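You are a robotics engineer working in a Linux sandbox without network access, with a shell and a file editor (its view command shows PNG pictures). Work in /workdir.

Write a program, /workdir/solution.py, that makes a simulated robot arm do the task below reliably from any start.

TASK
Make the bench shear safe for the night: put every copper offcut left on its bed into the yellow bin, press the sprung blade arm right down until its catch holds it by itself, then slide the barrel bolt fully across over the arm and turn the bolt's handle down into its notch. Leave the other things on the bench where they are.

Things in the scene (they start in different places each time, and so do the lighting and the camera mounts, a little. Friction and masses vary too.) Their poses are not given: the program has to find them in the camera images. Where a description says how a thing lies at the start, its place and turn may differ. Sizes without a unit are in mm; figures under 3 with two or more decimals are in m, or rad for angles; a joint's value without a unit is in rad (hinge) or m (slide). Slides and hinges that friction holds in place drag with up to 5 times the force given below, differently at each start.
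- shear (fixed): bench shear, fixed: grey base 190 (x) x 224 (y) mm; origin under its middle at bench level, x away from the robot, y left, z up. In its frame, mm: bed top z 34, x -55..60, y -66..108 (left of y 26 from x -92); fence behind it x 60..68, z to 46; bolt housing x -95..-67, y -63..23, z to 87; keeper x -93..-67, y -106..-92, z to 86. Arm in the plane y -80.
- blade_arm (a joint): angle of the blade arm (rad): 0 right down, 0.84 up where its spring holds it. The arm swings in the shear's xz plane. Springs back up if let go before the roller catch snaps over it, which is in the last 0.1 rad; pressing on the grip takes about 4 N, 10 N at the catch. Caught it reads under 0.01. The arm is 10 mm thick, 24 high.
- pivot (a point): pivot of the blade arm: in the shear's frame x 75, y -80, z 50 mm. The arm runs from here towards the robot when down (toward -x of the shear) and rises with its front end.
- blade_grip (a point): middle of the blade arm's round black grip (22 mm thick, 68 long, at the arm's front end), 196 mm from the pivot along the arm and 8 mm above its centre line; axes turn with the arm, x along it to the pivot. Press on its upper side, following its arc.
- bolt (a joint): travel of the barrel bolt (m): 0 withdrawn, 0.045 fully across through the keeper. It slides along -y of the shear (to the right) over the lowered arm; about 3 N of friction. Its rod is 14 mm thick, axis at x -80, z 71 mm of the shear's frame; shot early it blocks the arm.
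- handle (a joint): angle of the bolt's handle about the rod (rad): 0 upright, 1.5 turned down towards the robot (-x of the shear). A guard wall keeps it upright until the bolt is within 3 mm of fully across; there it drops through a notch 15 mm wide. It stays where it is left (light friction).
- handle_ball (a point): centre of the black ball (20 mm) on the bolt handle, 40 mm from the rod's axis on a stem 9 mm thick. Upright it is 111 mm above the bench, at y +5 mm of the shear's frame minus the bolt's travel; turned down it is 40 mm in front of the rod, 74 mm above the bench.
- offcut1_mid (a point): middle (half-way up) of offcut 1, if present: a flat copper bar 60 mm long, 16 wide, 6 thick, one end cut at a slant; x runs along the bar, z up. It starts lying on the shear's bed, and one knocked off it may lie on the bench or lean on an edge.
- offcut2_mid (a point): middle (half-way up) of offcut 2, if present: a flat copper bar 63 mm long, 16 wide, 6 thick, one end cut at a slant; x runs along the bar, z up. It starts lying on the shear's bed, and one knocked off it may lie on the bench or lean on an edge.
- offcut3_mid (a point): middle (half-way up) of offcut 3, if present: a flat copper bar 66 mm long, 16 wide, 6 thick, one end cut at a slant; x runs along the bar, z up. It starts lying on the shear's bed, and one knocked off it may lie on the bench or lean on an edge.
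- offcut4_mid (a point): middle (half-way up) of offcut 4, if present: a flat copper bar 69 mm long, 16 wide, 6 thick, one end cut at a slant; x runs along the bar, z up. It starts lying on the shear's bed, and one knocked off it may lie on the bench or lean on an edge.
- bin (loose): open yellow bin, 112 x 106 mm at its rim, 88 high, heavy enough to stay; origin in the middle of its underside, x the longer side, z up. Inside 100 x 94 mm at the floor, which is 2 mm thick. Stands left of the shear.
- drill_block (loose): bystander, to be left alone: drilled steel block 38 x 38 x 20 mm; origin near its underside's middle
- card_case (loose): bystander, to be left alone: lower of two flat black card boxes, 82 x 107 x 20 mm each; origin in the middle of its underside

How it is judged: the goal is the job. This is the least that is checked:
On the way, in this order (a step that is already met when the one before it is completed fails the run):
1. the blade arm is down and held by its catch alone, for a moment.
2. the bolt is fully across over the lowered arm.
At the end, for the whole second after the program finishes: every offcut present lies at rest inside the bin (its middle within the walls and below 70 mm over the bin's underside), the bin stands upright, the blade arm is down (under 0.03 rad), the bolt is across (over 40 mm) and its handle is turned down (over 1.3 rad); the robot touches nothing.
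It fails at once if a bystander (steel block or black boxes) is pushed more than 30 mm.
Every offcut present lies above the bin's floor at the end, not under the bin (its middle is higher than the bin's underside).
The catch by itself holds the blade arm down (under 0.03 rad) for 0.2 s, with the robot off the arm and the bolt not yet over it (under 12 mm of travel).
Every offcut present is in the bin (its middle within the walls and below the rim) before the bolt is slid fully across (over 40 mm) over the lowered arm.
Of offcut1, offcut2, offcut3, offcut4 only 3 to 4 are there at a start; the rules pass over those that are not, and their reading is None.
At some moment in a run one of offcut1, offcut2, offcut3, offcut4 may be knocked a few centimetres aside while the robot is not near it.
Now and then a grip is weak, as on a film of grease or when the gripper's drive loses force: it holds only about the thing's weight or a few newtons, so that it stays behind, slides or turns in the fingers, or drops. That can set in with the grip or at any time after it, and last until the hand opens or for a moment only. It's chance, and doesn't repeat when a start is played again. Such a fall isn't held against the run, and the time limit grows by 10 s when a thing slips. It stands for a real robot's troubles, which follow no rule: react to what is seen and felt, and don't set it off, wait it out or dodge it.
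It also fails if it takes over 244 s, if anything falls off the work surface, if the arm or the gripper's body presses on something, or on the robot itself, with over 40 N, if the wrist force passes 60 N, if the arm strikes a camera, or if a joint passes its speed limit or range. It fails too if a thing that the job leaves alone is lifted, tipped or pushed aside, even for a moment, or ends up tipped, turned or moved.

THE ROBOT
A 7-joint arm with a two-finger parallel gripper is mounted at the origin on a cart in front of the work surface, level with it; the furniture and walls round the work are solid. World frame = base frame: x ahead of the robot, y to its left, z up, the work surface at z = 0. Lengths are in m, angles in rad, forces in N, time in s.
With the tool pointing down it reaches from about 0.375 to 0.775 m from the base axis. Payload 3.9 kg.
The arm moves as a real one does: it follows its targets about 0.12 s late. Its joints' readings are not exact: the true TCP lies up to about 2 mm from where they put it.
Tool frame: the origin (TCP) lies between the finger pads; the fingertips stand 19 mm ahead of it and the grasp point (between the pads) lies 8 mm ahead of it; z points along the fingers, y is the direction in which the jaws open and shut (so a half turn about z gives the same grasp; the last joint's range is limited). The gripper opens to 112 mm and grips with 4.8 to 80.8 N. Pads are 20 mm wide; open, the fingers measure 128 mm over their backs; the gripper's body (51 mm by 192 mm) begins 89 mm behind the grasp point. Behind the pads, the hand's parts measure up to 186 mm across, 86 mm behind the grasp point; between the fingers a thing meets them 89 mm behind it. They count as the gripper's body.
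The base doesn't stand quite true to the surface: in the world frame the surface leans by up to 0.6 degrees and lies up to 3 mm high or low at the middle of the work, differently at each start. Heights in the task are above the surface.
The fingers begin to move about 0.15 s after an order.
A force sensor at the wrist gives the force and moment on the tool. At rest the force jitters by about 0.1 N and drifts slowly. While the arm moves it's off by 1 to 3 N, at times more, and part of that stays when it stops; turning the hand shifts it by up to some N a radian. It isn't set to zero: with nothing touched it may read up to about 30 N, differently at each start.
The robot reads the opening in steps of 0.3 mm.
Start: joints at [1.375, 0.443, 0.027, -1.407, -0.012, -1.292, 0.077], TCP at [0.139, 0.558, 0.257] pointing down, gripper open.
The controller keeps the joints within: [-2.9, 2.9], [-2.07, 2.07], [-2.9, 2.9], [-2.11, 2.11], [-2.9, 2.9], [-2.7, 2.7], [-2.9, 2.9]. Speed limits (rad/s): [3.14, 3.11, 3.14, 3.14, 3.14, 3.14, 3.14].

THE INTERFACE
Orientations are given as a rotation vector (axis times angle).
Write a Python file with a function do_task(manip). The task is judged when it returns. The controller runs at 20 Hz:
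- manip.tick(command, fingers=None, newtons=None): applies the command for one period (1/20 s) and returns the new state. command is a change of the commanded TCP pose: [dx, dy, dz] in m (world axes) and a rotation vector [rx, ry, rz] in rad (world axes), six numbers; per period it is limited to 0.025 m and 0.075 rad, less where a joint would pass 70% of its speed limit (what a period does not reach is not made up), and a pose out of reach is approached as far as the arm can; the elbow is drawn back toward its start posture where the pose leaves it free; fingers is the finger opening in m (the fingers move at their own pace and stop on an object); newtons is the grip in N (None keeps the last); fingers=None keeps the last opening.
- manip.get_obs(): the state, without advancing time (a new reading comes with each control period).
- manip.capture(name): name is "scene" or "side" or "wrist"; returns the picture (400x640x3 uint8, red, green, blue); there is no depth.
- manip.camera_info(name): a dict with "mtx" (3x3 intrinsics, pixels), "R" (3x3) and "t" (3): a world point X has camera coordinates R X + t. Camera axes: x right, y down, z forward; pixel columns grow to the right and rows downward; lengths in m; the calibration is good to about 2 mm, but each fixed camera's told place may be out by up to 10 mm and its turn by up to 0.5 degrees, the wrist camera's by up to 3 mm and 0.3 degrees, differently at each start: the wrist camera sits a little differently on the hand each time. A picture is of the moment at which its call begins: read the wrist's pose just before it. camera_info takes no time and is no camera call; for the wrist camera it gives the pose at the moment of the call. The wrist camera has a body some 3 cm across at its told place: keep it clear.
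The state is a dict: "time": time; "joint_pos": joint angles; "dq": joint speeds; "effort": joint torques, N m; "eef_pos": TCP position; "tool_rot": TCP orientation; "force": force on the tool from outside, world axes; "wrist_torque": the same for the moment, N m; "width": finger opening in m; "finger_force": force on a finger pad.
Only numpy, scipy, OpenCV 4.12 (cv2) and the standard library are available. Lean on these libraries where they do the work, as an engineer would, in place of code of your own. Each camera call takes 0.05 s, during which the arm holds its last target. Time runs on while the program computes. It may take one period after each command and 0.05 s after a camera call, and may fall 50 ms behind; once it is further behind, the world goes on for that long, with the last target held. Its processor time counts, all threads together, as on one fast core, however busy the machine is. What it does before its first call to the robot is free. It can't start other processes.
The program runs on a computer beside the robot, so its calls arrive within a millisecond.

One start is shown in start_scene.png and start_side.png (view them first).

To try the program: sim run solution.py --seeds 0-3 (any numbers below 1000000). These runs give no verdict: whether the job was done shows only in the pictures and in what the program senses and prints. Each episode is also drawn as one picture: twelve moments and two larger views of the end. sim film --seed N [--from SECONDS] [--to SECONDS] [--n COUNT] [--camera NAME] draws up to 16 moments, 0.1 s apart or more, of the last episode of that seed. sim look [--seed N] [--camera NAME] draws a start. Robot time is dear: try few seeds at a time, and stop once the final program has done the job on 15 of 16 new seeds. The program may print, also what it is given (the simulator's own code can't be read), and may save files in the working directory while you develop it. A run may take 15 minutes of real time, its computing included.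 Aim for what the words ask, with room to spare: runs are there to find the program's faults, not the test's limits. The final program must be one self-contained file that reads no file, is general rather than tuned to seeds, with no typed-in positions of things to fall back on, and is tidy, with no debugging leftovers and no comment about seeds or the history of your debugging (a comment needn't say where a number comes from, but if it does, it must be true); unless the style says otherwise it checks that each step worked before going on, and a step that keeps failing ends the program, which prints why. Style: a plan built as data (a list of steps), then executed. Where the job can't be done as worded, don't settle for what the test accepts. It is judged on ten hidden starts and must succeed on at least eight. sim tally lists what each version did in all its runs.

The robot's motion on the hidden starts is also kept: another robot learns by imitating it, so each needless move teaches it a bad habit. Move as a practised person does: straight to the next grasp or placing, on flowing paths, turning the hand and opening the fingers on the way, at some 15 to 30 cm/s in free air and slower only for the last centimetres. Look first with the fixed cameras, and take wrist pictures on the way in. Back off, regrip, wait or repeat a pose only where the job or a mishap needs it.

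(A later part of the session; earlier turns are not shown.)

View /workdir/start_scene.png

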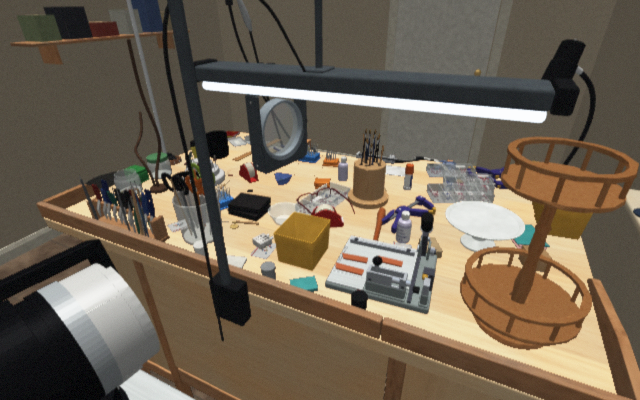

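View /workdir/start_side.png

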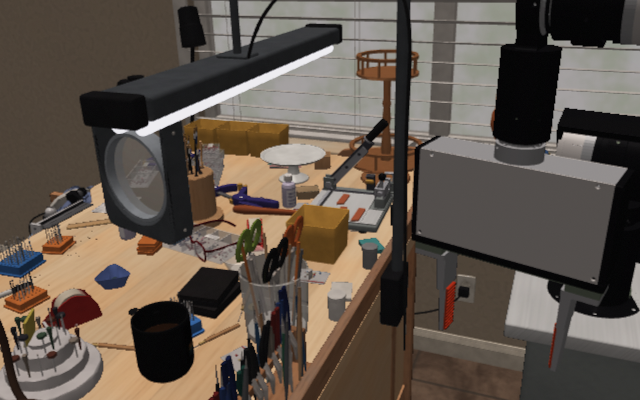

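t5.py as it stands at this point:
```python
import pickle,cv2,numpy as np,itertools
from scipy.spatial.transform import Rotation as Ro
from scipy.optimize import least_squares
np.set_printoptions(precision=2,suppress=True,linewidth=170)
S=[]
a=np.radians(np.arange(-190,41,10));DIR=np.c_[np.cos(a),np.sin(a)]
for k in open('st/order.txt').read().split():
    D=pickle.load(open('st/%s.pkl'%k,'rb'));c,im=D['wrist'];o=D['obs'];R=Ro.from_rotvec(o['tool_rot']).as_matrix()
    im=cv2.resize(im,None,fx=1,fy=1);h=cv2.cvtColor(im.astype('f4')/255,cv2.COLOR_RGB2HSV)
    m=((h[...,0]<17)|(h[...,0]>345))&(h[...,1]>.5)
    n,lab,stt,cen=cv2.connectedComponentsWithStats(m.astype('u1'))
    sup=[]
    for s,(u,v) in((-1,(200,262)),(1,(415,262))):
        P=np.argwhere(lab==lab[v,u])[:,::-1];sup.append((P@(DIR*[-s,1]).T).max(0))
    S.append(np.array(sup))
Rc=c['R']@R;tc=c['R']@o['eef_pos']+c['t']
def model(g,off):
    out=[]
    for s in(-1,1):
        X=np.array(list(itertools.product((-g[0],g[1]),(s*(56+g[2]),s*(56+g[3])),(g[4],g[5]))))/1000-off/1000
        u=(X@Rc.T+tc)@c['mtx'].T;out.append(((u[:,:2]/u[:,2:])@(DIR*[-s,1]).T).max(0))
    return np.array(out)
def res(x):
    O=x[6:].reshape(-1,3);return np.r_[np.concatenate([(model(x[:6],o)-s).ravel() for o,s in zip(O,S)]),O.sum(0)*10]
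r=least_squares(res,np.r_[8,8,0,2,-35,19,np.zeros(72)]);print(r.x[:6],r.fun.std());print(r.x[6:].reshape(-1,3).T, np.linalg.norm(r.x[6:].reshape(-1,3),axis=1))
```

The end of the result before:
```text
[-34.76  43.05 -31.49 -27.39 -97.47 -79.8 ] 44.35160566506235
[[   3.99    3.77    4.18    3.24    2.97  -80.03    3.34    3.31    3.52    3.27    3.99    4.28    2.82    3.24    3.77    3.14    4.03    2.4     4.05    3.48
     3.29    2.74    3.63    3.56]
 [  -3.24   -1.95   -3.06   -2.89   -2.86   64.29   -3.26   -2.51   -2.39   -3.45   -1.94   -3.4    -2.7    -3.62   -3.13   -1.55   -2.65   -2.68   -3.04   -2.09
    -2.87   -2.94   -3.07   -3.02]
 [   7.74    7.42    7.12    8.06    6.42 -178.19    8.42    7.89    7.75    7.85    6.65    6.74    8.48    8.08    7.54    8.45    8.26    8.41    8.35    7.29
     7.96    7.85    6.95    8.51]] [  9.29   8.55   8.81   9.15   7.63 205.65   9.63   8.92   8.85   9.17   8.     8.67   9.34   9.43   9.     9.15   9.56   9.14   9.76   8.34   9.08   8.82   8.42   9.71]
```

```bash
cd /workdir; sed -i 's/    m=((h.*/    m=im[...,0]>1.75*im[...,1]+4/; s/P=np.argwhere(lab==lab\[v,u\])\[:,::-1\];/P=np.argwhere(lab==np.bincount(lab[v-15:v+15,u-15:u+15].ravel())[1:].argmax()+1)[:,::-1];print(len(P),end=" ");/' t5.py; python3 t5.py
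```

```text
1312 1229 1346 1144 1317 1207 1318 1188 1151 1048 1133 1014 1339 1244 1313 1161 1345 1179 1283 1204 1295 1124 1295 1192 1330 1213 1308 1231 1303 1195 1365 1102 1350 1207 1334 1193 1362 1267 1316 1167 1297 1168 1252 1107 1288 1160 1385 1259 [  3.24  13.05  -4.23  -1.79 -45.47   0.4 ] 0.3840051798936334
[[ 1.13  0.86  1.44 -0.35 -0.99 -2.38 -0.11 -0.2   0.2  -0.37  1.13  1.56 -1.24 -0.41  0.78 -0.55  1.21 -2.1   1.19  0.09 -0.28 -1.26  0.45  0.22]
 [-0.88  1.79 -0.5  -0.1  -0.12 -0.73 -0.93  0.56  0.81 -1.25  1.7  -1.16  0.21 -1.59 -0.59  2.49  0.38  0.27 -0.47  1.38 -0.13 -0.3  -0.44 -0.4 ]
 [ 0.21 -0.44 -1.25  0.66 -2.71 -1.55  1.63  0.24  0.01  0.28 -2.07 -1.8   1.47  0.67 -0.14  1.41  0.82  1.35  1.32 -0.68  0.41  0.3  -1.66  1.53]] [1.44 2.03 1.97 0.75 2.89 2.93 1.88 0.64 0.84 1.33 2.91 2.65 1.93 1.77 0.99 2.91 1.51 2.51 1.83 1.54 0.51 1.33 1.77 1.6 ]
```

```bash
cd /workdir; cat > solution.py <<'E'
"""Make the bench shear safe: bin the offcuts, latch the blade arm, shoot and lock the bolt.

Units are m, rad, N and s. A hand pose is [x, y, z, yaw, tilt_x, tilt_y] in the world: the hand
points down, is turned by yaw, and is then tilted by the rotation vector (tilt_x, tilt_y, 0).
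The shear, the bin and the offcuts are found in the pictures. Only the fixed furniture that the
arm must keep clear of (the lamp and the carousel) is given by position.
"""
import itertools
from collections import deque, namedtuple

import cv2
import numpy as np
from scipy.interpolate import CubicSpline
from scipy.optimize import least_squares
from scipy.spatial.transform import Rotation

cv2.setNumThreads(1)

DT = 0.05
UP = np.array([0.0, 0.0, 1.0])
FAST, NEAR, CREEP = 0.27, 0.15, 0.04        # speeds: free air, close to things, last centimetres
TURN_RATE = 1.1
TRIES = 3


class Failure(Exception):
    """A step did not work; the text says why."""


def mm(*values):
    return np.array(values, float) / 1000


def corners(xs, ys, zs):
    """All combinations of the given coordinates (mm), as points in m."""
    return np.array(list(itertools.product(xs, ys, zs)), float) / 1000


def wrap(angle, period=2 * np.pi):
    return (angle + period / 2) % period - period / 2


# ---------------------------------------------------------------------------------------------
# The shear, in its own frame
# ---------------------------------------------------------------------------------------------
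BED_Z = 0.034
BED_OUTLINE = mm((-92, 108), (92, 108), (92, -66), (-55, -66), (-55, 26), (-92, 26))
SHEAR_BLOCKS = [                            # x from, x to, y from, y to, top (mm)
    (-95, 95, -112, 112, 16),               # base
    (-55, 95, -72, 112, 34),                # bed
    (-95, -55, 26, 112, 34),
    (60, 68, -66, 100, 48),                 # fence
    (-97, -67, -68, 23, 90),                # bolt housing
    (-90, -70, -5, 15, 121),                # handle
    (-93, -67, -106, -92, 86),              # keeper
    (-52, -24, -108, -84, 76),              # catch
    (58, 94, -104, -60, 72),                # pivot bracket
]
PIVOT = mm(75, -80, 50)
BLADE_UP = 0.84
BOLT_TRAVEL = 0.045
HANDLE_DOWN = 1.5
BAR_WIDTH, BAR_THICK = 0.016, 0.006
BIN_HEIGHT = 0.088
BIN_CORNERS = np.r_[corners((-56, 56), (-53, 53), [88]), corners((-52, 52), (-49, 49), [0])]


def blade_point(angle, along, above):
    """The point `along` the blade arm from its pivot and `above` its centre line."""
    c, s = np.cos(angle), np.sin(angle)
    return PIVOT + np.stack(np.broadcast_arrays(above * s - along * c, 0.0,
                                                along * s + above * c), -1)


def ball_point(travel, angle):
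    """Centre of the bolt handle's ball."""
    return np.stack(np.broadcast_arrays(-0.080 - 0.040 * np.sin(angle), 0.005 - travel,
                                        0.071 + 0.040 * np.cos(angle)), -1)


def off_bed(point):
    """How far a point lies outside the bed's outline (negative inside)."""
    return -cv2.pointPolygonTest(BED_OUTLINE.astype(np.float32), tuple(map(float, point[:2])), True)


class Frame:
    """Where a thing stands in the world: [x, y, z, yaw, tilt_x, tilt_y]."""

    def __init__(self, pose):
        self.pose = np.array(pose, float)
        self.origin, self.yaw = self.pose[:3], self.pose[3]
        self.rot = (Rotation.from_rotvec([*self.pose[4:], 0])
                    * Rotation.from_rotvec([0, 0, self.yaw])).as_matrix()

    def world(self, points):
        return points @ self.rot.T + self.origin

    def local(self, points):
        return (points - self.origin) @ self.rot


# ---------------------------------------------------------------------------------------------
# The robot and the furniture round it
# ---------------------------------------------------------------------------------------------
TIP = 0.019                                 # fingertips ahead of the TCP
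JOINT_AXES = np.array([[0, 0, 1], [0, 1, 0], [0, 0, 1], [0, -1, 0], [0, 0, 1], [0, -1, 0], [0, 0, 1.]])
LINKS = mm((0, 76.4, 276.6), (0, 0, 465.6), (0, -68.7, 0), (0, 0, 386.9), (0, -46.3, 0),
           (0, 0, 332.4), (0, 0, 0))
JOINT_RANGE = np.array([2.9, 2.07, 2.9, 2.11, 2.9, 2.7, 2.9])
REST_POSTURE = np.array([1.375, 0.443, 0.027, -1.407, -0.012, -1.292, 0.077])
REST_PULL = np.array([0, 0.02, 0.028, 0.025, 0.025, 0.03, 0])    # the controller's, per period
ARM_PARTS = [                               # joint frame, box from, box to, rounding
    (2, mm(0, 0, -400), mm(0, 0, -50), 0.055),          # upper arm
    (3, mm(-46, -20, -30), mm(46, 148, 30), 0.0),       # elbow motor
    (3, mm(-32, -20, -46), mm(32, 148, 65), 0.0),       # elbow bracket
    (3, mm(0, 0, 0), mm(0, 0, 387), 0.040),             # forearm
    (5, mm(0, 0, 0), mm(0, 80, 0), 0.036),              # wrist motor
    (6, mm(0, 0, -332), mm(0, 0, -200), 0.030),         # wrist
    (6, mm(-26, -96, -205), mm(26, 96, -78), 0.0),      # gripper body
    (6, mm(-66, -6, -172), mm(-66, -6, -172), 0.022),   # wrist camera
]
_RING = np.linspace(0, 2 * np.pi, 16, endpoint=False)
FURNITURE = np.r_[                          # spheres: x, y, z, radius
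    np.linspace(mm(368, 94, 300, 14), mm(370, 88, 550, 14), 11),        # lamp post
    np.linspace(mm(370, 88, 570, 21), mm(370, 88, 608, 21), 3),         # its cap
    np.linspace(mm(395, 84, 600, 18), mm(728, 30, 600, 18), 12),        # lamp arm
    np.linspace(mm(705, -420, 385, 26), mm(705, 140, 385, 26), 22),     # light bar
    mm(562, -505, 308, 32) + 0.07 * np.c_[np.cos(_RING), np.sin(_RING), 0 * _RING, 0 * _RING],
]
ARM_MARGIN = 0.025
BENCH_FRONT = 0.42                          # the rail along the bench's front edge ends here

# The lamp post stands in the arm's swing and a screen stands close behind the elbow, so the hand
# comes to the work between the base and the post, at the height of the post's top.
WAY_ROUND_LAMP = np.array([
    [0.199, 0.438, 0.394, 1.125, -0.063, 0.335],
    [0.224, 0.234, 0.583, 0.951, 0.000, 0.360],
    [0.250, 0.061, 0.640, 0.903, 0.131, 0.185],
    [0.324, -0.094, 0.553, 0.900, 0.212, 0.095],
    [0.420, -0.173, 0.396, 1.005, 0.193, 0.143],
    [0.490, -0.175, 0.275, 1.280, 0.230, 0.080],
])


def hand_rotation(pose):
    pose = np.asarray(pose)
    turn = Rotation.from_rotvec(pose[..., 3:4] * UP) * Rotation.from_rotvec([np.pi, 0, 0])
    return Rotation.from_rotvec(pose[..., [4, 5, 5]] * [1, 1, 0]) * turn


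def hand_pose(point, yaw, tilt=(0, 0), ahead=TIP):
    """The pose that puts the spot `ahead` of the TCP, on the hand's axis, at `point`."""
    pose = np.r_[point, yaw, tilt]
    pose[:3] -= hand_rotation(pose).apply([0, 0, ahead])
    return pose


def raised(pose, height):
    return pose + [0, 0, height, 0, 0, 0]


def travel_time(a, b, speed):
    step = b - a
    return np.maximum(np.linalg.norm(step[..., :3], axis=-1) / speed,
                      np.linalg.norm(step[..., 3:], axis=-1) / TURN_RATE)


def kinematics(q):
    """Origins (8, N, 3; the last is the TCP) and rotations (7, N, 3, 3) of the joint frames."""
    turns = Rotation.from_rotvec((q.T[:, :, None] * JOINT_AXES[:, None]).reshape(-1, 3))
    rots = np.array(list(itertools.accumulate(turns.as_matrix().reshape(7, -1, 3, 3), np.matmul)))
    links = np.einsum('jnab,jb->jna', rots, LINKS)
    return np.concatenate([0 * links[:1], np.cumsum(links, 0)]), rots


def follow(q, poses, periods):
    """The postures (N, 7) the controller takes when sent to `poses` over so many periods."""
    goal = hand_rotation(poses) * Rotation.from_rotvec([0, 0, np.pi])
    pull = (1 - np.exp(-REST_PULL * periods[:, None])) * (REST_POSTURE - q)
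    for _ in range(2):
        origins, rots = kinematics(q)
        axes = np.einsum('jnab,jb->jna', rots, JOINT_AXES)
        jac = np.concatenate([np.cross(axes, origins[7] - origins[:7]), axes], 2).transpose(1, 2, 0)
        error = np.c_[poses[:, :3] - origins[7],
                      (goal * Rotation.from_matrix(rots[6]).inv()).as_rotvec()]
        error -= np.einsum('nij,nj->ni', jac, pull)
        gain = np.linalg.solve(jac @ jac.transpose(0, 2, 1) + 1e-5 * np.eye(6), error[..., None])
        q, pull = q + pull + (jac * gain).sum(1), 0 * pull
    return q


def arm_clearance(q):
    """Least gap between arm and furniture; the way to a joint's limit counts as a gap too."""
    origins, rots = kinematics(q)
    gap = 0.15 * (JOINT_RANGE - np.abs(q)).min(1)
    for joint, low, high, rounding in ARM_PARTS:
        points = (FURNITURE[:, :3] - origins[joint if joint < 6 else 7][:, None]) @ rots[joint]
        outside = np.maximum(low - points, points - high)
        distance = np.sqrt((np.maximum(outside, 0) ** 2).sum(2))
        gap = np.minimum(gap, (distance - FURNITURE[:, 3]).min(1) - rounding)
    return gap


def route_clearance(q, routes):
    """The arm's least clearance along each of N routes (N, poses, 6) that start at posture q."""
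    q = np.tile(q, (len(routes), 1))
    gap = np.full(len(routes), np.inf)
    for k in range(1, routes.shape[1]):
        q = follow(q, routes[:, k], 3 + travel_time(routes[:, k - 1], routes[:, k], FAST) / DT)
        gap = np.minimum(gap, arm_clearance(q))
    return np.minimum(gap, arm_clearance(follow(q, routes[:, -1], np.full(len(q), 25))))


class Arm:
    """Plays a queue of set points through a moving average, which rounds corners and starts."""
    SMOOTHING = np.convolve(np.ones(5) / 5, np.ones(3) / 3)

    def __init__(self, manip):
        self.manip = manip
        self.state = manip.get_obs()
        self.rotation = Rotation.from_rotvec(self.state['tool_rot'])
        heading = self.rotation.apply([1, 0, 0])
        self.command = np.r_[self.position, np.arctan2(heading[1], heading[0]), 0, 0]
        self.opening, self.newtons = None, None
        self.halt()

    position = property(lambda self: self.state['eef_pos'])
    force = property(lambda self: self.state['force'])
    width = property(lambda self: self.state['width'])
    posture = property(lambda self: self.state['joint_pos'])
    setpoint = property(lambda self: self.recent[-1])

    def halt(self, pose=None):
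        """Drop the rest of the path and hold `pose` (by default the present command)."""
        self.queue = deque()
        self.recent = deque([self.command if pose is None else pose] * len(self.SMOOTHING),
                            len(self.SMOOTHING))

    def fingers(self, opening, newtons=None):
        self.opening, self.newtons = opening, newtons

    def plan(self, *legs):
        """Replace the rest of the path by legs (poses, speed), without a stop in between."""
        poses, times = [self.setpoint], [0.0]
        for leg, speed in legs:
            for pose in np.atleast_2d(leg):
                times.append(times[-1] + travel_time(poses[-1], pose, speed) + 1e-6)
                poses.append(pose)
        ticks = np.arange(1, np.ceil(times[-1] / DT) + 1) * DT
        self.queue = deque(np.array([np.interp(ticks, times, c) for c in np.transpose(poses)]).T)

    def tick(self):
        self.recent.append(self.queue.popleft() if self.queue else self.setpoint)
        pose = self.SMOOTHING @ np.array(self.recent)
        rotation = hand_rotation(pose)
        change = np.r_[pose[:3] - self.command[:3], (rotation * self.rotation.inv()).as_rotvec()]
        self.state = self.manip.tick(change, self.opening, self.newtons)
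        self.command, self.rotation = pose, rotation

    def run(self, until=lambda: False):
        """Move until the condition holds (True) or the path has been sent in full (False)."""
        while not until():
            if not self.queue and np.abs(self.command - self.setpoint).max() < 1e-6:
                return False
            self.tick()
        return True

    def wait(self, seconds, until=lambda: False):
        for _ in range(round(seconds / DT)):
            if until():
                return True
            self.tick()
        return until()

    def feeler(self, direction, newtons):
        """A condition: the force along `direction` has grown by so much since now."""
        start = self.force.copy()
        return lambda: (self.force - start) @ direction > newtons

    def stop_here(self, offset=0.0):
        """Take the load off after a contact: hold the place that the hand has really reached."""
        self.halt(np.r_[self.position + offset, self.command[3:]])

    def close(self, newtons):
        """Close the fingers until they come to rest; returns the opening."""
        self.fingers(0.0, newtons)
        widths = [self.width]
        for _ in range(30):
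            self.tick()
            widths.append(self.width)
            if widths[0] - self.width > 0.001 and widths[-2] - self.width < 0.0004:
                break
        return self.width


# ---------------------------------------------------------------------------------------------
# Pictures
# ---------------------------------------------------------------------------------------------
PAD_FACING = corners((-8.8, 8.8), (0, 2.6), (-35, 14.5))     # a pad's red part, from its face
BODY_ROW = 281                              # the gripper's body hides the wrist picture below this


class View:
    """A picture with its calibration."""

    def __init__(self, image, info):
        self.image, self.mtx = image, np.array(info['mtx'])
        self.rot, self.eye = np.array(info['R']), -np.array(info['R']).T @ info['t']
        self.seen = np.zeros(image.shape[:2], np.uint8)
        self.seen[2:-2, 2:-2] = 1

    def project(self, points):
        pixels = (points - self.eye) @ self.rot.T @ self.mtx.T
        return pixels[..., :2] / pixels[..., 2:]

    def hide(self, points):
        """Mark what lies behind a convex body as not seen."""
        outline = cv2.convexHull(np.round(self.project(points)).astype(np.int32))
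        cv2.fillConvexPoly(self.seen, outline, 0)

    def top_view(self, layer, frame, low, size, step, z):
        """Resample a layer of the picture on the frame's plane z; columns run along its x."""
        plane = np.c_[frame.rot[:, :2] * step, frame.world(np.r_[low, z]) - self.eye]
        return cv2.warpPerspective(layer, self.mtx @ self.rot @ plane, size,
                                   flags=cv2.WARP_INVERSE_MAP | cv2.INTER_LINEAR)

    def hsv(self, white):
        return cv2.cvtColor(self.image.astype(np.float32) / np.float32(white), cv2.COLOR_RGB2HSV)


def sample(layer, pixels):
    """Bilinear samples at pixels (rows, columns, 2)."""
    return cv2.remap(layer, pixels.astype(np.float32), None, cv2.INTER_LINEAR)


def directions(first, last):
    angles = np.radians(np.arange(first, last + 1, 10))
    return np.array([np.cos(angles), np.sin(angles)])


def wrist_camera_offset(view, state):
    """How far the wrist camera sits from its told place (tool frame), from the two red pads."""
    rot = Rotation.from_rotvec(state['tool_rot']).as_matrix()
    red = (view.image[..., 0] > 1.75 * view.image[..., 1] + 4).astype(np.uint8)
    labels = cv2.connectedComponents(red)[1]
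    pads = []
    for side in (-1, 1):
        pad = (PAD_FACING + [0, state['width'] / 2, 0]) * [1, side, 1]
        u, v = view.project(rot @ pad.mean(0) + state['eef_pos']).astype(int)
        counts = np.bincount(labels[v - 15:v + 15, u - 15:u + 15].ravel(), minlength=2)[1:]
        if counts.max() < 200:
            raise Failure('the wrist camera does not show the finger pads')
        across = directions(-190, 40) * [[-side], [1]]
        pixels = np.argwhere(labels == counts.argmax() + 1)[:, ::-1]
        pads.append((pad, across, (pixels @ across).max(0)))

    def misfit(offset):
        return np.concatenate([
            (view.project((pad - offset) @ rot.T + state['eef_pos']) @ across).max(0) - reach
            for pad, across, reach in pads])
    return least_squares(misfit, np.zeros(3), loss='soft_l1', x_scale=0.001).x


def search_shear(view):
    """Rough pose of the shear: a grey plate with warm-coloured bench round it."""
    red, _, blue = cv2.split(view.image.astype(np.float32) + 1)
    grey = np.clip((0.09 - (red - blue) / (red + blue)) / 0.04, -1, 1)
    low, size, step, half = np.array([0.25, -0.55]), (150, 225), 0.004, 45
    u, v = np.meshgrid(*[np.arange(-half, half + 1) * step * 1000] * 2)
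    layers = [view.top_view(grey, Frame(np.zeros(6)), low, size, step, z) for z in (BED_Z, 0.005)]
    best = (-np.inf, None)
    for yaw in np.arange(-0.6, 0.61, 0.05):
        x, y = u * np.cos(yaw) + v * np.sin(yaw), v * np.cos(yaw) - u * np.sin(yaw)
        inside = (np.abs(x) < 93) & (np.abs(y) < 110)
        rim = (np.abs(x) < 118) & (np.abs(y) < 135)
        far = inside * 1.0 - 2.0 * (rim & ~inside & (x > -90) & (y > -60))
        near = inside * 1.0 - 2.0 * (rim & ~inside & ((x < -93) | (y < -110)))
        score = sum(cv2.matchTemplate(layer, shape.astype(np.float32), cv2.TM_CCORR)
                    for layer, shape in zip(layers, (far, near))) / (2 * inside.sum())
        _, value, _, cell = cv2.minMaxLoc(score)
        if value > best[0]:
            best = (value, np.r_[low + (np.array(cell) + half) * step, 0, yaw, 0, 0])
    if best[0] < 0.7:
        raise Failure('the scene camera does not show the shear')
    return Frame(best[1])


def _bed_edges():
    """Points along the bed's outline with their outward normals."""
    points, normals = [], []
    for a, b in zip(BED_OUTLINE, np.roll(BED_OUTLINE, -1, 0)):
        length = np.linalg.norm(b - a)
        along = (b - a) / length
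        for s in np.arange(0.008, length - 0.007, 0.005):
            points.append([*(a + s * along), BED_Z])
            normals.append([-along[1], along[0], 0])
    return np.array(points), np.array(normals)


EDGE_POINTS, EDGE_NORMALS = _bed_edges()


def fit_shear(view, guess, doubt):
    """Refine the shear's pose, good to `doubt`, on the edges of its bright bed."""
    blue = cv2.GaussianBlur(view.image[..., 2].astype(np.float32), (0, 0), 0.6)
    spread = np.array([doubt, doubt, min(doubt, 0.004), 4 * doubt, 0.003, 0.003])
    frame = guess
    for reach in (1.5 * doubt + 0.002, 0.5 * doubt + 0.002, 0.002):
        pixels = view.project(frame.world(EDGE_POINTS))
        outward = view.project(frame.world(EDGE_POINTS + reach * EDGE_NORMALS)) - pixels
        along = view.project(frame.world(EDGE_POINTS + 0.001 * np.cross(EDGE_NORMALS, UP))) - pixels
        normals = along[:, ::-1] * [1, -1] / np.linalg.norm(along, axis=1, keepdims=True)
        normals *= np.sign((normals * outward).sum(1))[:, None]
        span = np.ceil(np.median(np.linalg.norm(outward, axis=1))) + 1
        steps = np.arange(-span, span + 0.1, 0.25)
        lines = pixels[:, None] + steps[:, None] * normals[:, None]
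        profile = sample(blue, lines)
        drop = (profile[:, :-4] - profile[:, 4:]) * profile[:, :-4] / profile.max(1)[:, None].clip(1) ** 2
        good = (drop.max(1) > 0.035) & sample(view.seen, lines).all(1)
        if good.sum() < 25:
            return None
        found = lines[np.arange(len(lines)), drop.argmax(1) + 2][good]

        def misfit(change):
            model = view.project(Frame(guess.pose + change * spread).world(EDGE_POINTS[good]))
            return np.r_[((model - found) * normals[good]).sum(1), 0.5 * change]
        fit = least_squares(misfit, (frame.pose - guess.pose) / spread, loss='cauchy',
                            f_scale=max(0.7, span / 5), max_nfev=6)
        frame = Frame(guess.pose + fit.x * spread)
    return frame if (np.abs(fit.fun[:-6]) < 1).mean() > 0.5 else None


def bed_colour(view, shear):
    """The colour of the bare bed, which serves as white."""
    points = corners(range(-20, 56, 5), range(30, 100, 5), [34])
    colours = sample(view.image, view.project(shear.world(points))[None])[0]
    return np.median(colours[colours[:, 2] >= np.median(colours[:, 2])], 0)


def fit_bin(view, white, shear, guess=None):
    """Pose of the bin from the outline of the largest yellow patch left of the shear."""
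    hue, saturation, _ = cv2.split(view.hsv(white))
    zone = np.zeros_like(view.seen)
    if guess is None:
        space = shear.world(corners((-130, 160), (115, 360), (0, 90)))
    else:
        space = guess.world(BIN_CORNERS * 1.25)
    cv2.fillConvexPoly(zone, cv2.convexHull(view.project(space).astype(np.int32)), 1)
    yellow = ((hue > 31) & (hue < 58) & (saturation > 0.47)) * zone * view.seen
    yellow = cv2.morphologyEx(yellow, cv2.MORPH_OPEN, np.ones((3, 3), np.uint8))
    patches = cv2.findContours(yellow, cv2.RETR_EXTERNAL, cv2.CHAIN_APPROX_SIMPLE)[0]
    patch = max(patches, key=cv2.contourArea, default=None)
    if patch is None or cv2.contourArea(patch) < 800:
        return None
    outline, across = patch[:, 0], directions(0, 350)
    extremes = outline[(outline @ across).argmax(0)]
    across = across[:, cv2.erode(view.seen, np.ones((5, 5)))[extremes[:, 1], extremes[:, 0]] > 0]
    reach = (outline @ across).max(0) + 0.3

    def frame(p):
        return Frame([p[0], p[1], shear.origin[2], p[2], 0, 0])

    def misfit(p):
        return (view.project(frame(p).world(BIN_CORNERS)) @ across).max(0) - reach
    if guess is None:
        ray = view.rot.T @ np.linalg.solve(view.mtx, [*outline.mean(0), 1])
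        middle = view.eye + ray * (BIN_HEIGHT / 2 - view.eye[2]) / ray[2]
        starts = [[*middle[:2], yaw] for yaw in (-0.4, 0.4)]
    else:
        starts = [guess.pose[[0, 1, 3]]]
    fit = min((least_squares(misfit, p, loss='soft_l1', x_scale=[0.01, 0.01, 0.1], max_nfev=12)
               for p in starts), key=lambda fit: fit.cost)
    return frame(fit.x) if len(reach) > 20 and np.median(np.abs(fit.fun)) < 2 else None


def darkness(view, points):
    """How dark the picture is at each row of world points (0 white .. 1 black)."""
    brightness = view.image.max(2).astype(np.float32)
    return 1 - sample(brightness, view.project(points)).mean(1) / 255


def blade_angle(view, shear):
    """The blade arm's angle, from where its black grip is."""
    angles = np.arange(0, BLADE_UP + 0.03, 0.02)
    grip = blade_point(angles[:, None], np.linspace(0.185, 0.226, 12), 0.008)
    grip = np.concatenate([grip + mm(0, y, z) for y, z in ((0, 0), (-7, 0), (7, 0), (0, 7), (0, -7))], 1)
    return angles[darkness(view, shear.world(grip)).argmax()]


def bolt_state(view, shear):
    """The bolt's travel and its handle's angle, from where the black ball is."""
    states = np.array([(travel, 0) for travel in np.linspace(0, BOLT_TRAVEL, 31)]
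                      + [(BOLT_TRAVEL, angle) for angle in np.linspace(0.05, HANDLE_DOWN, 30)])
    centres = shear.world(ball_point(*states.T))[:, None]
    ring = np.c_[np.cos(_RING), np.sin(_RING)] @ view.rot[:2]
    inner = sum(darkness(view, centres + r * ring) for r in (0.003, 0.006, 0.008)) / 3
    return states[(inner - 0.3 * darkness(view, centres + 0.013 * ring)).argmax()]


# ---------------------------------------------------------------------------------------------
# Offcuts, in the shear's frame
# ---------------------------------------------------------------------------------------------
MAP_LOW, MAP_SIZE = mm(-220, -220), (440, 560)      # top views and height maps, 1 mm per cell
BAR_Z = BED_Z + BAR_THICK / 2


def cells(points):
    return (points[..., :2] - MAP_LOW) * 1000


class Bar:
    """An offcut: the two ends of its centre line, solved from the rays they were seen along."""

    def __init__(self, sightings):
        self.sightings = sightings          # (eye, where the ends' rays cut the plane BAR_Z)
        outside = [off_bed(end) for end in sightings[-1][1]]
        if max(outside) < 0.008:
            height, doubt = BAR_Z, 0.0005
        else:
            height, doubt = (BAR_Z if sum(outside) < 0 else 0.012), 0.02
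        ends, self.misfit = [], 0.0
        for k in (0, 1):
            rows, values = [UP[None] * 0.001 / doubt], [[height * 0.001 / doubt]]
            for eye, seen in sightings:
                ray = (seen[k] - eye) / np.linalg.norm(seen[k] - eye)
                rows.append(np.eye(3) - np.outer(ray, ray))
                values.append(rows[-1] @ eye)
            rows, values = np.concatenate(rows), np.concatenate(values)
            ends.append(np.linalg.lstsq(rows, values, rcond=None)[0])
            ends[-1][2] = np.clip(ends[-1][2], BAR_THICK / 2, 0.075)
            self.misfit = max(self.misfit, np.abs(rows @ ends[-1] - values).max())
        self.ends = np.array(ends)
        self.middle, run = self.ends.mean(0), self.ends[1] - self.ends[0]
        self.length, self.yaw = np.linalg.norm(run[:2]), np.arctan2(run[1], run[0])
        self.across = np.array([-np.sin(self.yaw), np.cos(self.yaw), 0])

    def points(self, inset=0.0, count=12):
        """A grid (count, 3, 3) over the bar at mid height, `inset` from its long sides."""
        line = np.linspace(*self.ends, count)
        return line[:, None] + np.outer([-1, 0, 1], self.across) * (BAR_WIDTH / 2 - inset)

    def seen_again(self, sighting):
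        """This bar with a further sighting, or None if that is of something else."""
        eye, ends = sighting
        if (ends[1] - ends[0]) @ (self.ends[1] - self.ends[0]) < 0:
            ends = ends[::-1]
        bar = Bar(self.sightings[-2:] + [(eye, ends)])
        return bar if bar.misfit < 0.003 else None


def split_patch(patch):
    """Centre lines (in cells) of the touching bars that make up a patch, best fitting first."""
    u, v = np.meshgrid(*[np.arange(-36, 37)] * 2)
    patch, lines = patch.astype(np.float32), []
    headings = directions(0, 170).T
    headings = np.r_[headings, headings @ cv2.getRotationMatrix2D((0, 0), 5, 1)[:, :2]]
    shapes = [((np.abs(u * c + v * s) < 28) * np.select(
        [np.abs(v * c - u * s) < 8, np.abs(v * c - u * s) < 11], [1, -0.5])).astype(np.float32)
        for c, s in headings]
    while len(lines) < 4:
        fits = [cv2.minMaxLoc(cv2.filter2D(patch, -1, shape, borderType=cv2.BORDER_CONSTANT))
                for shape in shapes]
        best = int(np.argmax([fit[1] for fit in fits]))
        if fits[best][1] < 330:
            break
        middle, (c, s) = np.array(fits[best][3], float), headings[best]
        lines.append(middle + np.outer([-30, 30], [c, s]))
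        cv2.fillConvexPoly(patch, cv2.boxPoints(
            (tuple(middle), (70, 18), np.degrees(np.arctan2(s, c)))).round().astype(np.int32), 0)
    return lines


def sight_bars(copper, seen):
    """Ends (2, 3) of every wholly visible bar in a top view of the copper-coloured parts."""
    hidden = cv2.dilate(1 - seen, np.ones((5, 5), np.uint8))
    count, labels, stats, centres = cv2.connectedComponentsWithStats(copper)
    lines = []
    for k in range(1, count):
        left, top, wide, high, area = stats[k]
        box = np.s_[top:top + high, left:left + wide]
        patch, (x, y) = labels[box] == k, MAP_LOW + centres[k] / 1000
        if not 220 < area < 4600 or hidden[box][patch].any() or x > 0.115 or y < -0.135:
            continue
        points = np.argwhere(patch)[:, ::-1] + [left, top]
        middle, size, angle = cv2.minAreaRect(points.astype(np.float32))
        angle = np.radians(angle) + (size[0] < size[1]) * np.pi / 2
        if 35 < max(size) < 78 and 4 < min(size) < 23 and area > 0.6 * size[0] * size[1]:
            lines.append(middle + np.outer([-0.5, 0.5], [np.cos(angle), np.sin(angle)]) * max(size))
        elif area > 1100 and x < 0.09:
            lines += [line + [left, top] for line in split_patch(patch)]
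    return [np.c_[MAP_LOW + line / 1000, [BAR_Z] * 2] for line in lines]


# ---------------------------------------------------------------------------------------------
# Keeping the hand clear
# ---------------------------------------------------------------------------------------------
FINGERTIP = corners((-10, -5, 0, 5, 10), (0, 4, 8), [19])    # y from the pad's face outwards
FINGER = np.r_[corners((-11, 11), (0, 10), (0, -15)), corners((-13, 0, 13), (0, 9, 18), (-32, -55))]
HAND_BODY = np.r_[corners((-26, 0, 26), range(-96, 97, 12), [-78]),
                  corners((-26, 26), range(-96, 97, 12), range(-98, -210, -20)),
                  corners((51, 66, 81), (-9, 21), (-157, -187))]


def both_fingers(points, opening):
    """The points of one finger on both fingers; `opening` may hold one value per pose."""
    points = points + np.multiply.outer(np.asarray(opening) / 2, [0, 1, 0])[..., None, :]
    return np.concatenate([points, points * [1, -1, 1]], -2)


class Terrain:
    """Heights of all that stands on the bench round the shear."""

    def __init__(self, shear, bin_frame, bars, blade=BLADE_UP):
        self.shear = shear
        self.heights = np.zeros(MAP_SIZE[::-1], np.float32)
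        blocks = [(corners(b[:2], b[2:4], [0]), b[4] / 1000) for b in SHEAR_BLOCKS]
        for along in np.arange(0, 0.23, 0.01):
            half = 0.012 if along > 0.14 else 0.007
            piece = blade_point(blade, along + mm(0, 10, 0, 10), mm(-12, -12, 19, 19))
            blocks.append((np.r_[piece + [0, half, 0], piece - [0, half, 0]], piece[:, 2].max()))
        blocks.append((shear.local(bin_frame.world(BIN_CORNERS)), BIN_HEIGHT))
        blocks.append((shear.local(corners((0, BENCH_FRONT * 1000), (-600, 300), [0])), 0.04))
        for bar in bars:
            grid = bar.points(count=5)
            blocks += [(grid[k:k + 2].reshape(-1, 3), grid[k:k + 2, :, 2].max() + BAR_THICK / 2)
                       for k in range(4)]
        for points, top in sorted(blocks, key=lambda block: block[1]):
            outline = cv2.convexHull(cells(points).round().astype(np.int32))
            cv2.fillConvexPoly(self.heights, outline, float(top))
        self.widened = {}

    def gap(self, poses, points, margin):
        """Per pose, the least height of hand points over the terrain widened by `margin` mm."""
        if margin not in self.widened:
            self.widened[margin] = cv2.dilate(self.heights, np.ones((2 * margin + 1,) * 2, np.uint8))
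        spots = self.shear.local(points @ hand_rotation(poses).as_matrix().transpose(0, 2, 1)
                                 + poses[:, None, :3])
        index = np.clip(cells(spots).round().astype(int), 0, np.array(MAP_SIZE) - 1)
        return (spots[..., 2] - self.widened[margin][index[..., 1], index[..., 0]]).min(1)

    def crossing(self, start, goal, opening, lift=(0.0, 0.0), load=np.zeros((0, 3))):
        """Poses from above `start` to above `goal` on an arch that clears the terrain."""
        poses = np.linspace(start, goal, 9)
        points = np.r_[both_fingers(np.r_[FINGERTIP, FINGER], opening), HAND_BODY, load]
        need = poses[:, 2] + np.maximum(0.02 - self.gap(poses, points, 10), 0)
        need[[0, -1]] = np.maximum(need[[0, -1]], poses[[0, -1], 2] + lift)
        for i, j in itertools.combinations(range(len(need)), 2):
            need[i:j + 1] = np.maximum(need[i:j + 1], np.linspace(need[i], need[j], j - i + 1))
        poses[:, 2] = need
        return poses


Grasp = namedtuple('Grasp', 'pose opening width load')


def grasp_options(bar, others, shear, present_yaw):
    """Ways to take a bar, as rows: pose (6), opening, width held, cost."""
    own = bar.points().reshape(-1, 3)
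    rest = np.concatenate([own] + [other.points(count=24).reshape(-1, 3) for other in others])
    rows = []
    for turn, shifts, extra in ((0, (0, -9, 9, -18, 18), 0), (np.pi / 2, (0, -6, 6), 3)):
        heading = bar.yaw + turn
        x_axis, y_axis = np.array([[np.cos(heading), np.sin(heading), 0],
                                   [-np.sin(heading), np.cos(heading), 0]])
        for shift in mm(*shifts):
            spot = bar.middle + shift * (x_axis if turn else np.diff(bar.ends, axis=0)[0] / bar.length)
            half = bar.length / 2 if turn else BAR_WIDTH / 2
            band = (rest - spot)[np.abs((rest - spot) @ x_axis) < 0.013] @ y_axis
            close_by = np.r_[band[np.abs(band) < half + 0.028], -half, half]
            spans = [(-half, half, 0)]
            if np.ptp(close_by) > 2 * half + 0.01 and not turn:     # take a close neighbour along
                spans.append((close_by.min(), close_by.max(), 2))
            for (low, high, crowd), (slack, tight), flip in itertools.product(
                    spans, ((0.014, 0), (0.007, 0.6)), (0, np.pi)):
                yaw = wrap(heading + flip + shear.yaw - 0.8) + 0.8
                point = shear.world(spot + y_axis * (low + high) / 2)
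                for pitch in np.arange(-0.56, 0.57, 0.08):
                    tilt = pitch * np.array([np.sin(yaw), -np.cos(yaw)])
                    if tilt @ [1, -1] > -0.1:       # never lean the wrist towards the lamp
                        rows.append([*point, yaw, *tilt, high - low + slack, high - low,
                                     extra + crowd + tight + 40 * abs(shift) + 2 * abs(pitch)
                                     + 0.8 * abs(yaw - present_yaw)])
    rows = np.array(rows)
    rows[:, :3] -= hand_rotation(rows[:, :6]).apply([0, 0, TIP])
    return rows


# ---------------------------------------------------------------------------------------------
# The job
# ---------------------------------------------------------------------------------------------
class Job:
    """What is known of the scene, and the steps that act on it."""

    def __init__(self, manip):
        self.manip, self.arm = manip, Arm(manip)
        self.camera_offset = np.zeros(3)
        self.shear = self.scene_shear = self.bin = self.white = None
        self.bars = []                      # offcuts known to lie outside the bin
        self.unplaced = 0                   # offcuts that were lost from sight
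        self.blade = BLADE_UP
        self.ball = np.zeros(2)             # bolt travel, handle angle

    # ----- seeing

    def picture(self, name):
        state, info = self.manip.get_obs(), self.manip.camera_info(name)
        view = View(self.manip.capture(name), info)
        if name == 'wrist':
            rot = Rotation.from_rotvec(state['tool_rot']).as_matrix()
            view.eye = view.eye + rot @ self.camera_offset
            view.seen[BODY_ROW:] = 0
            for part in (corners((-12, 12), (-1.5, 11), (21, -36)), corners((-14, 14), (0, 22), (-28, -80))):
                for finger in np.split(both_fingers(part, state['width']), 2):
                    view.hide(finger @ rot.T + state['eef_pos'])
        return view

    def glance(self, doubt=0.002, at_bin=False):
        """Take a wrist picture without stopping, and bring shear, bin and offcuts up to date."""
        view = self.picture('wrist')
        shear = fit_shear(view, self.shear, doubt)
        self.shear = shear or self.shear
        self.arm.tick()
        if at_bin:
            if shear is None:
                raise Failure('the wrist camera does not show the shear')
            self.white = bed_colour(view, shear)
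            self.bin = fit_bin(view, self.white, shear, self.bin) or self.bin
        self.track_bars(view)
        self.arm.tick()

    def track_bars(self, view):
        hue, saturation, value = cv2.split(view.hsv(self.white))
        copper = (hue > 8) & (hue < 26) & (saturation > 0.3) & (value > 0.2)
        view.hide(self.bin.world(BIN_CORNERS))
        copper, seen = [(view.top_view(layer.astype(np.float32), self.shear, MAP_LOW, MAP_SIZE, 0.001,
                                       BAR_Z) > 0.5).astype(np.uint8) for layer in (copper, view.seen)]
        copper = cv2.morphologyEx(copper * seen, cv2.MORPH_OPEN, np.ones((3, 3), np.uint8))
        eye, old, bars = self.shear.local(view.eye), list(self.bars), []
        for ends in sight_bars(copper, seen):
            if self.shear.world(ends)[:, 0].max() < BENCH_FRONT + 0.01:
                continue
            known = next((bar for bar in old if bar.seen_again((eye, ends))), None)
            bars.append(known.seen_again((eye, ends)) if known else Bar([(eye, ends)]))
            old = [bar for bar in old if bar is not known]
        for bar in old:                     # keep those that this picture does not speak against
            points = bar.points(inset=0.004)[1:-1]
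            points = eye + (points - eye) * (BAR_Z - eye[2]) / (points[..., 2:] - eye[2])
            visible = sample(seen, cells(points)) > 0
            doubled = any(np.linalg.norm(bar.middle[:2] - new.middle[:2]) < 0.012 for new in bars)
            if not doubled and (visible.sum() < 6 or sample(copper, cells(points))[visible].mean() > 0.7):
                bars.append(bar)
        self.unplaced = max(0, self.unplaced + len(self.bars) - len(bars))
        self.bars = bars

    def terrain(self, without=None):
        return Terrain(self.shear, self.bin, [b for b in self.bars if b is not without], self.blade)

    def over_shear(self, point, turn, ahead=TIP):
        """The upright hand at a point of the shear's frame, turned by `turn` from its x axis."""
        return hand_pose(self.shear.world(point), self.shear.yaw + turn, ahead=ahead)

    def look_first(self):
        """Find shear and bin with the scene camera, and calibrate the wrist camera."""
        self.camera_offset = np.zeros(3)
        self.camera_offset = wrist_camera_offset(self.picture('wrist'), self.manip.get_obs())
        view = self.picture('scene')
        rough = search_shear(view)
        self.shear = self.scene_shear = fit_shear(view, rough, 0.005) or rough
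        self.white = bed_colour(view, self.shear)
        self.bin = fit_bin(view, self.white, self.shear)
        if self.bin is None:
            raise Failure('the scene camera does not show the bin')

    def come_round_lamp(self):
        """Swing over to the work, taking wrist pictures on the way down."""
        arm = self.arm
        knots = np.r_[[arm.setpoint], WAY_ROUND_LAMP]
        way = np.r_[0, np.cumsum(np.linalg.norm(np.diff(knots[:, :3], axis=0), axis=1))]
        arm.plan((CubicSpline(way, knots, bc_type='natural')(np.linspace(0, way[-1], 60)), FAST))
        for height, doubt in ((0.55, 0.012), (0.46, 0.004)):
            arm.run(lambda: arm.position[1] < 0 and arm.position[2] < height)
            self.glance(doubt, at_bin=True)
        self.unplaced = max(self.unplaced, 3 - len(self.bars))
        arm.fingers(0.03)
        arm.run(lambda: len(arm.queue) < 3)

    def look_round(self):
        """Rise over the shear to find offcuts that are not where they were."""
        arm = self.arm
        for spot in (mm(-40, -10, 235), mm(-40, 70, 215)):
            goal = self.over_shear(spot, np.pi / 2)
            arm.plan((self.terrain().crossing(arm.setpoint, goal, arm.width), FAST))
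            arm.run(lambda: np.linalg.norm(arm.position - goal[:3]) < 0.08)
            self.glance()
            arm.run()
            self.glance()
            if not self.unplaced:
                return
        self.unplaced = 0

    # ----- offcuts

    def safest(self, routes, costs):
        """Index of the cheapest route that keeps the arm clear of the furniture, or None."""
        gaps = route_clearance(self.arm.posture, routes)
        costs = np.where(gaps > 0.01, costs + 200 * np.maximum(ARM_MARGIN - gaps, 0), np.inf)
        return int(costs.argmin()) if np.isfinite(costs).any() else None

    def choose_grasp(self, bar):
        arm, terrain = self.arm, self.terrain(without=bar)
        others = [other for other in self.bars if other is not bar]
        rows = grasp_options(bar, others, self.shear, arm.setpoint[3])
        poses, costs = rows[:, :6], rows[:, 8]
        tips = both_fingers(FINGERTIP, rows[:, 6])
        rise = np.maximum(0.0012 - terrain.gap(poses, tips, 1), -0.006)
        poses[:, 2] += rise
        bite = BAR_THICK / 2 - rise + 0.01 * np.sin(np.linalg.norm(poses[:, 4:], axis=1))
        costs += 1.0 * (terrain.gap(poses, tips, 3) < 0) + 300 * np.maximum(0.0045 - bite, 0)
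        order = np.flatnonzero(bite > 0.002)
        order = order[np.argsort(costs[order])]
        for batch in np.split(order, range(48, len(order), 48)):
            arm.tick()
            if len(batch):
                fingers = terrain.gap(poses[batch], both_fingers(FINGER, rows[batch, 6]), 2)
                batch = batch[(fingers > 0.002) & (terrain.gap(poses[batch], HAND_BODY, 8) > 0.005)]
            if not len(batch):
                continue
            routes = np.linspace(arm.command, raised(poses[batch], 0.06), 4, axis=1)
            best = self.safest(np.concatenate([routes, poses[batch, None]], 1), costs[batch])
            if best is not None:
                row = rows[batch[best]]
                load = hand_rotation(row[:6]).inv().apply(self.shear.world(bar.ends) - row[:3])
                return Grasp(row[:6], row[6], row[7], load)
        raise Failure('there is no room for the fingers at an offcut')

    def reach_for_offcut(self):
        """Come down over the next offcut, checking on the way that it still lies there."""
        arm = self.arm
        bar = max(self.bars, key=lambda bar: bar.middle[1] - 0.2 * bar.middle[0])
        grasp, planned_on = self.choose_grasp(bar), self.shear
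        route = self.terrain().crossing(arm.setpoint, grasp.pose, grasp.opening, lift=(0, 0.06))
        arm.fingers(grasp.opening)
        arm.plan((route, FAST), (raised(grasp.pose, 0.025), NEAR))
        arm.run(lambda: np.linalg.norm(arm.position - route[-1, :3]) < 0.03 or not arm.queue)
        self.glance()
        now = min(self.bars, key=lambda b: np.linalg.norm(b.middle - bar.middle), default=None)
        if now is None or np.linalg.norm(now.middle - bar.middle) > 0.004 \
                or abs(wrap(now.yaw - bar.yaw, np.pi)) > 0.08:
            return None, None
        shift = self.shear.world(now.middle) - planned_on.world(bar.middle)
        return now, grasp._replace(pose=grasp.pose + np.r_[shift, 0, 0, 0])

    def pick(self, grasp):
        arm = self.arm
        arm.plan((raised(grasp.pose, 0.012), NEAR), (grasp.pose, CREEP))
        arm.run(lambda: arm.position[2] < grasp.pose[2] + 0.02)
        touched = arm.feeler(UP, 5)
        if arm.run(touched) or arm.wait(0.1, touched):
            arm.stop_here(0.0008 * UP)
            if arm.position[2] > grasp.pose[2] + 0.003:
                raise Failure('a fingertip landed on something beside the offcut')
        if not 0.004 < arm.close(25) < grasp.width + 0.006:
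            raise Failure('the fingers did not close on the offcut')

    def carry_to_bin(self, grasp):
        """Carry the offcut into the bin's mouth, the wrist leaning away from the lamp."""
        arm = self.arm
        held, start = arm.width, arm.setpoint
        tilts = np.array(list(itertools.product((0.1, 0.2, 0.3, 0.4, 0.5), (-0.1, -0.2, -0.3, -0.4))))
        goals = np.c_[np.zeros((len(tilts), 3)), np.full(len(tilts), start[3]), tilts]
        goals[:, :3] = self.bin.world(mm(0, 0, 72)) - hand_rotation(goals).apply(grasp.load.mean(0))
        routes = np.linspace(raised(start, 0.06), raised(goals, 0.06), 4, axis=1)
        best = self.safest(np.concatenate([routes, goals[:, None]], 1),
                           np.linalg.norm(tilts - start[4:], axis=1))
        if best is None:
            raise Failure('the arm cannot reach the bin past the lamp')
        load = np.r_[grasp.load, [[0, 0, TIP + 0.025]]]         # it may swing down in the fingers
        route = self.terrain().crossing(start, goals[best], held, (0.04, 0), load)
        arm.plan((route[0], NEAR), (route, FAST), (goals[best], NEAR))
        bumped = arm.feeler(UP, 9)

        def dropped():
            return arm.width < min(held - 0.004, 0.004)
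        if arm.run(lambda: dropped() or bumped() or np.linalg.norm(arm.command - goals[best]) < 0.003):
            if dropped():
                raise Failure('the offcut slipped out of the fingers')
            if bumped():
                arm.stop_here(0.003 * UP)
                self.unplaced += 1
        arm.fingers(max(held + 0.012, 0.03))
        arm.wait(0.5, lambda: arm.width > held + 0.003)

    def bin_offcut(self):
        """Put the next offcut in the bin, if one is left."""
        for _ in range(TRIES + 1):
            if self.unplaced:
                self.look_round()
            if not self.bars:
                return
            bar, grasp = self.reach_for_offcut()
            if bar is not None:
                break
        else:
            raise Failure('an offcut never shows twice in the same place')
        self.bars.remove(bar)
        try:
            self.pick(grasp)
            self.carry_to_bin(grasp)
        except Failure:
            self.unplaced += 1
            self.arm.fingers(grasp.opening)
            self.arm.plan((raised(self.arm.command, 0.03), NEAR))
            self.arm.run(lambda: not self.arm.queue)
            raise

    # ----- blade arm and bolt

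    def on_grip(self, angle):
        """The closed fingers with their near edge on top of the blade arm's grip."""
        return self.over_shear(blade_point(angle, 0.2, 0.019) + mm(8, 0, 0), np.pi / 2)

    def leave_bed_clear(self):
        """Head for the blade arm's grip, making sure on the way that no offcut is left."""
        arm = self.arm
        for _ in range(5):
            goal = raised(self.on_grip(self.blade), 0.025)
            arm.plan((self.terrain().crossing(arm.setpoint, goal, 0.03), FAST))
            for distance in (0.16, 0.07):
                arm.run(lambda: np.linalg.norm(arm.position - goal[:3]) < distance)
                arm.fingers(0.0, 30)
                self.glance()
            if not self.bars:
                return
            self.bin_offcut()
        raise Failure('offcuts are still lying outside the bin')

    def latch_blade(self):
        """Press the grip down along its arc until the stop is felt, let go, and look."""
        arm = self.arm
        arm.fingers(0.0, 30)
        if arm.setpoint[2] < self.on_grip(self.blade)[2]:
            goal = self.on_grip(self.blade)
            arm.plan((self.terrain().crossing(arm.setpoint, goal, 0.0), FAST))
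        arm.run(lambda: not arm.queue)
        arc = np.array([self.on_grip(a) for a in np.linspace(self.blade, 0.05, 16)])
        stopped = arm.feeler(UP, 19)
        arm.plan((arc[0], 0.1), (arc, NEAR), (self.on_grip(0.01), CREEP), (self.on_grip(-0.02), 0.015))
        if arm.run(stopped):
            arm.stop_here()
        arm.plan((np.array([raised(self.on_grip(a), 0.004) for a in (0.1, 0.2, 0.3)]), NEAR))
        arm.run(lambda: arm.position[2] > self.on_grip(0.2)[2])
        self.blade = blade_angle(self.picture('scene'), self.scene_shear)
        if self.blade > 0.09:
            self.blade = BLADE_UP
            arm.plan((np.array([raised(self.on_grip(a), 0.004) for a in np.linspace(0.35, 0.95, 8)]), NEAR))
            arm.run()
            raise Failure('the catch does not hold the blade arm')

    def on_ball(self, travel, angle):
        """The hand with the ball between its fingertips and its jaws along the bolt."""
        return self.over_shear(ball_point(travel, angle), 0, ahead=TIP - 0.009)

    def take_ball(self):
        arm, goal = self.arm, self.on_ball(*self.ball + [0.001, 0])
        arm.fingers(0.032)
        arm.plan((self.terrain().crossing(arm.setpoint, goal, 0.032, lift=(0, 0.04)), FAST),
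                 (raised(goal, 0.025), NEAR))
        arm.run(lambda: not arm.queue)
        self.glance()
        goal = self.on_ball(*self.ball + [0.001, 0])
        arm.plan((goal, 0.08))
        if arm.run(arm.feeler(UP, 8)):
            arm.stop_here()
            self.let_go_ball()
            raise Failure('a fingertip landed on the bolt')
        if not 0.015 < arm.close(30) < 0.025:
            self.let_go_ball()
            raise Failure('the fingers did not close on the ball')

    def let_go_ball(self):
        """Open, rise clear of the bolt, and see how it stands."""
        arm = self.arm
        arm.fingers(0.03)
        arm.wait(0.5, lambda: arm.width > 0.023)
        arm.plan((raised(arm.setpoint, 0.06), NEAR))
        arm.run()
        self.ball = bolt_state(self.picture('scene'), self.scene_shear)

    def shoot_bolt(self):
        """Slide the bolt by its ball until the end stop is felt; the ball stays in the fingers."""
        arm = self.arm
        self.take_ball()
        back = self.shear.rot[:, 1]
        blocked = arm.feeler(back, 30)
        arm.plan((self.on_ball(max(self.ball[0], BOLT_TRAVEL - 0.004), 0), 0.07),
                 (self.on_ball(BOLT_TRAVEL + 0.004, 0), 0.015))

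        def travel():
            return (self.on_ball(0, 0)[:3] - arm.position) @ back
        arm.run(lambda: blocked() or travel() > BOLT_TRAVEL - 0.006)
        stopped = arm.feeler(back, 8)
        arm.run(lambda: blocked() or stopped())
        arm.stop_here(0.0005 * back)
        self.ball = np.array([travel() - 0.0005, 0])
        if self.ball[0] < BOLT_TRAVEL - 0.004 or not 0.015 < arm.width < 0.025:
            self.let_go_ball()
            raise Failure('the bolt does not slide fully across')

    def turn_handle(self):
        """Swing the ball down about the rod, in a grip light enough to let it turn, and let go."""
        arm = self.arm
        if arm.opening > 0:                 # the ball was let go after an earlier try
            self.shoot_bolt() if self.ball[1] < 0.2 else self.take_ball()
        travel, angle = self.ball
        arm.fingers(0.0, 10)
        start = arm.force.copy()
        arc = [self.on_ball(travel, a) for a in np.linspace(min(angle, 1.3), 1.3, 14)]
        arm.plan((np.array(arc), 0.07), (self.on_ball(travel, HANDLE_DOWN + 0.04), 0.025))
        if arm.run(lambda: np.linalg.norm(arm.force - start) > 25):
            arm.stop_here()
        self.let_go_ball()
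        if self.ball[1] < 1.35:
            raise Failure('the handle is not down in its notch')


Step = namedtuple('Step', 'name action tries')


def make_plan(job):
    """The steps of the job. Each checks its own result and raises Failure if that is wrong."""
    return [
        Step('find the shear and the bin', job.look_first, TRIES),
        Step('come round the lamp', job.come_round_lamp, 1),
        *[Step(f'bin offcut {k} (if there is one)', job.bin_offcut, TRIES + 2) for k in (1, 2, 3, 4)],
        Step('make sure the bed is clear', job.leave_bed_clear, TRIES),
        Step('latch the blade arm', job.latch_blade, TRIES),
        Step('shoot the bolt', job.shoot_bolt, TRIES),
        Step('turn the handle down', job.turn_handle, TRIES),
    ]


def do_task(manip):
    job = Job(manip)
    for step in make_plan(job):
        for _ in range(step.tries):
            try:
                step.action()
                break
            except Failure as failure:
                print(f'{step.name}: {failure}')
        else:
            print(f'Stopped: could not {step.name}.')
            job.arm.run()
            return
    print('Done: offcuts binned, blade arm latched, bolt across, handle down.')
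E
cat > tp.py <<'E'
import pickle,time,cv2,numpy as np
from solution import *
np.set_printoptions(precision=4,suppress=True,linewidth=170)
class M:
    def __init__(s,D):s.D=D
    def get_obs(s):return s.D['obs']
    def camera_info(s,n):return s.D[n][0]
    def capture(s,n):return s.D[n][1]
    def tick(s,*a):return s.D['obs']
def draw(v,sh,b,bars=()):
    im=cv2.resize(v.image[...,::-1],None,fx=3,fy=3,interpolation=cv2.INTER_CUBIC)
    P=lambda X:((v.project(X)+.5)*3).astype(np.int32)
    cv2.polylines(im,[P(sh.world(np.c_[BED_OUTLINE,[BED_Z]*6]))],1,(0,200,0))
    cv2.polylines(im,[cv2.convexHull(P(b.world(BIN_CORNERS)))],1,(255,0,0))
    cv2.circle(im,tuple(map(int,P(sh.world(ball_point(0,0))))),2,(0,255,0),-1)
    for x in bars:cv2.polylines(im,[P(sh.world(x.points()[[0,0,-1,-1],[0,2,2,0]]))],1,(255,0,0))
    return im
if __name__=='__main__':
  I=[]
  for k in open('st/order.txt').read().split():
    m=M(pickle.load(open('st/%s.pkl'%k,'rb')));j=Job(m);t=time.process_time()
    try:j.look_first()
    except Failure as f:print(f);continue
    t=time.process_time()-t;v=j.picture('scene')
    print('%.2f'%t,j.camera_offset*1000,j.shear.pose,j.bin.pose[[0,1,3]],blade_angle(v,j.shear),bolt_state(v,j.shear))
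    u,w=(v.project(j.shear.origin)*3).astype(int);I.append(draw(v,j.shear,j.bin)[w-220:w+130,u-440:u+190])
  cv2.imwrite('d/a.png',np.vstack([np.hstack(I[i:i+3]) for i in range(0,12,3)]))
  I=[]
  for f in('s6','s7'):
    L,P=pickle.load(open('d/%s.pkl'%f,'rb'));m=M({'obs':P[0][3],'scene':P[0][1:3],'wrist':P[2][1:3]});j=Job(m);j.look_first()
    for i,p in enumerate([p for p in P if p[0]=='wrist'][1:]):
        m.D={'obs':p[3],'wrist':p[1:3]};t=time.process_time();old=j.shear
        j.glance(*([.012,True],[.004,True])[i] if i<2 else ());t=time.process_time()-t
        print('%.3f'%t,j.shear is not old,j.shear.pose,j.bin.pose[[0,1,3]],j.unplaced,[np.r_[b.middle*1000,b.length*1000].round(1).tolist() for b in j.bars])
        if i in(0,2,5):I.append(draw(j.picture('wrist'),j.shear,j.bin,j.bars)[:870,700:1700])
  cv2.imwrite('d/b.png',np.hstack([np.vstack(I[:3]),np.vstack(I[3:])]))
E
OMP_NUM_THREADS=1 OPENBLAS_NUM_THREADS=1 python3 tp.py
```

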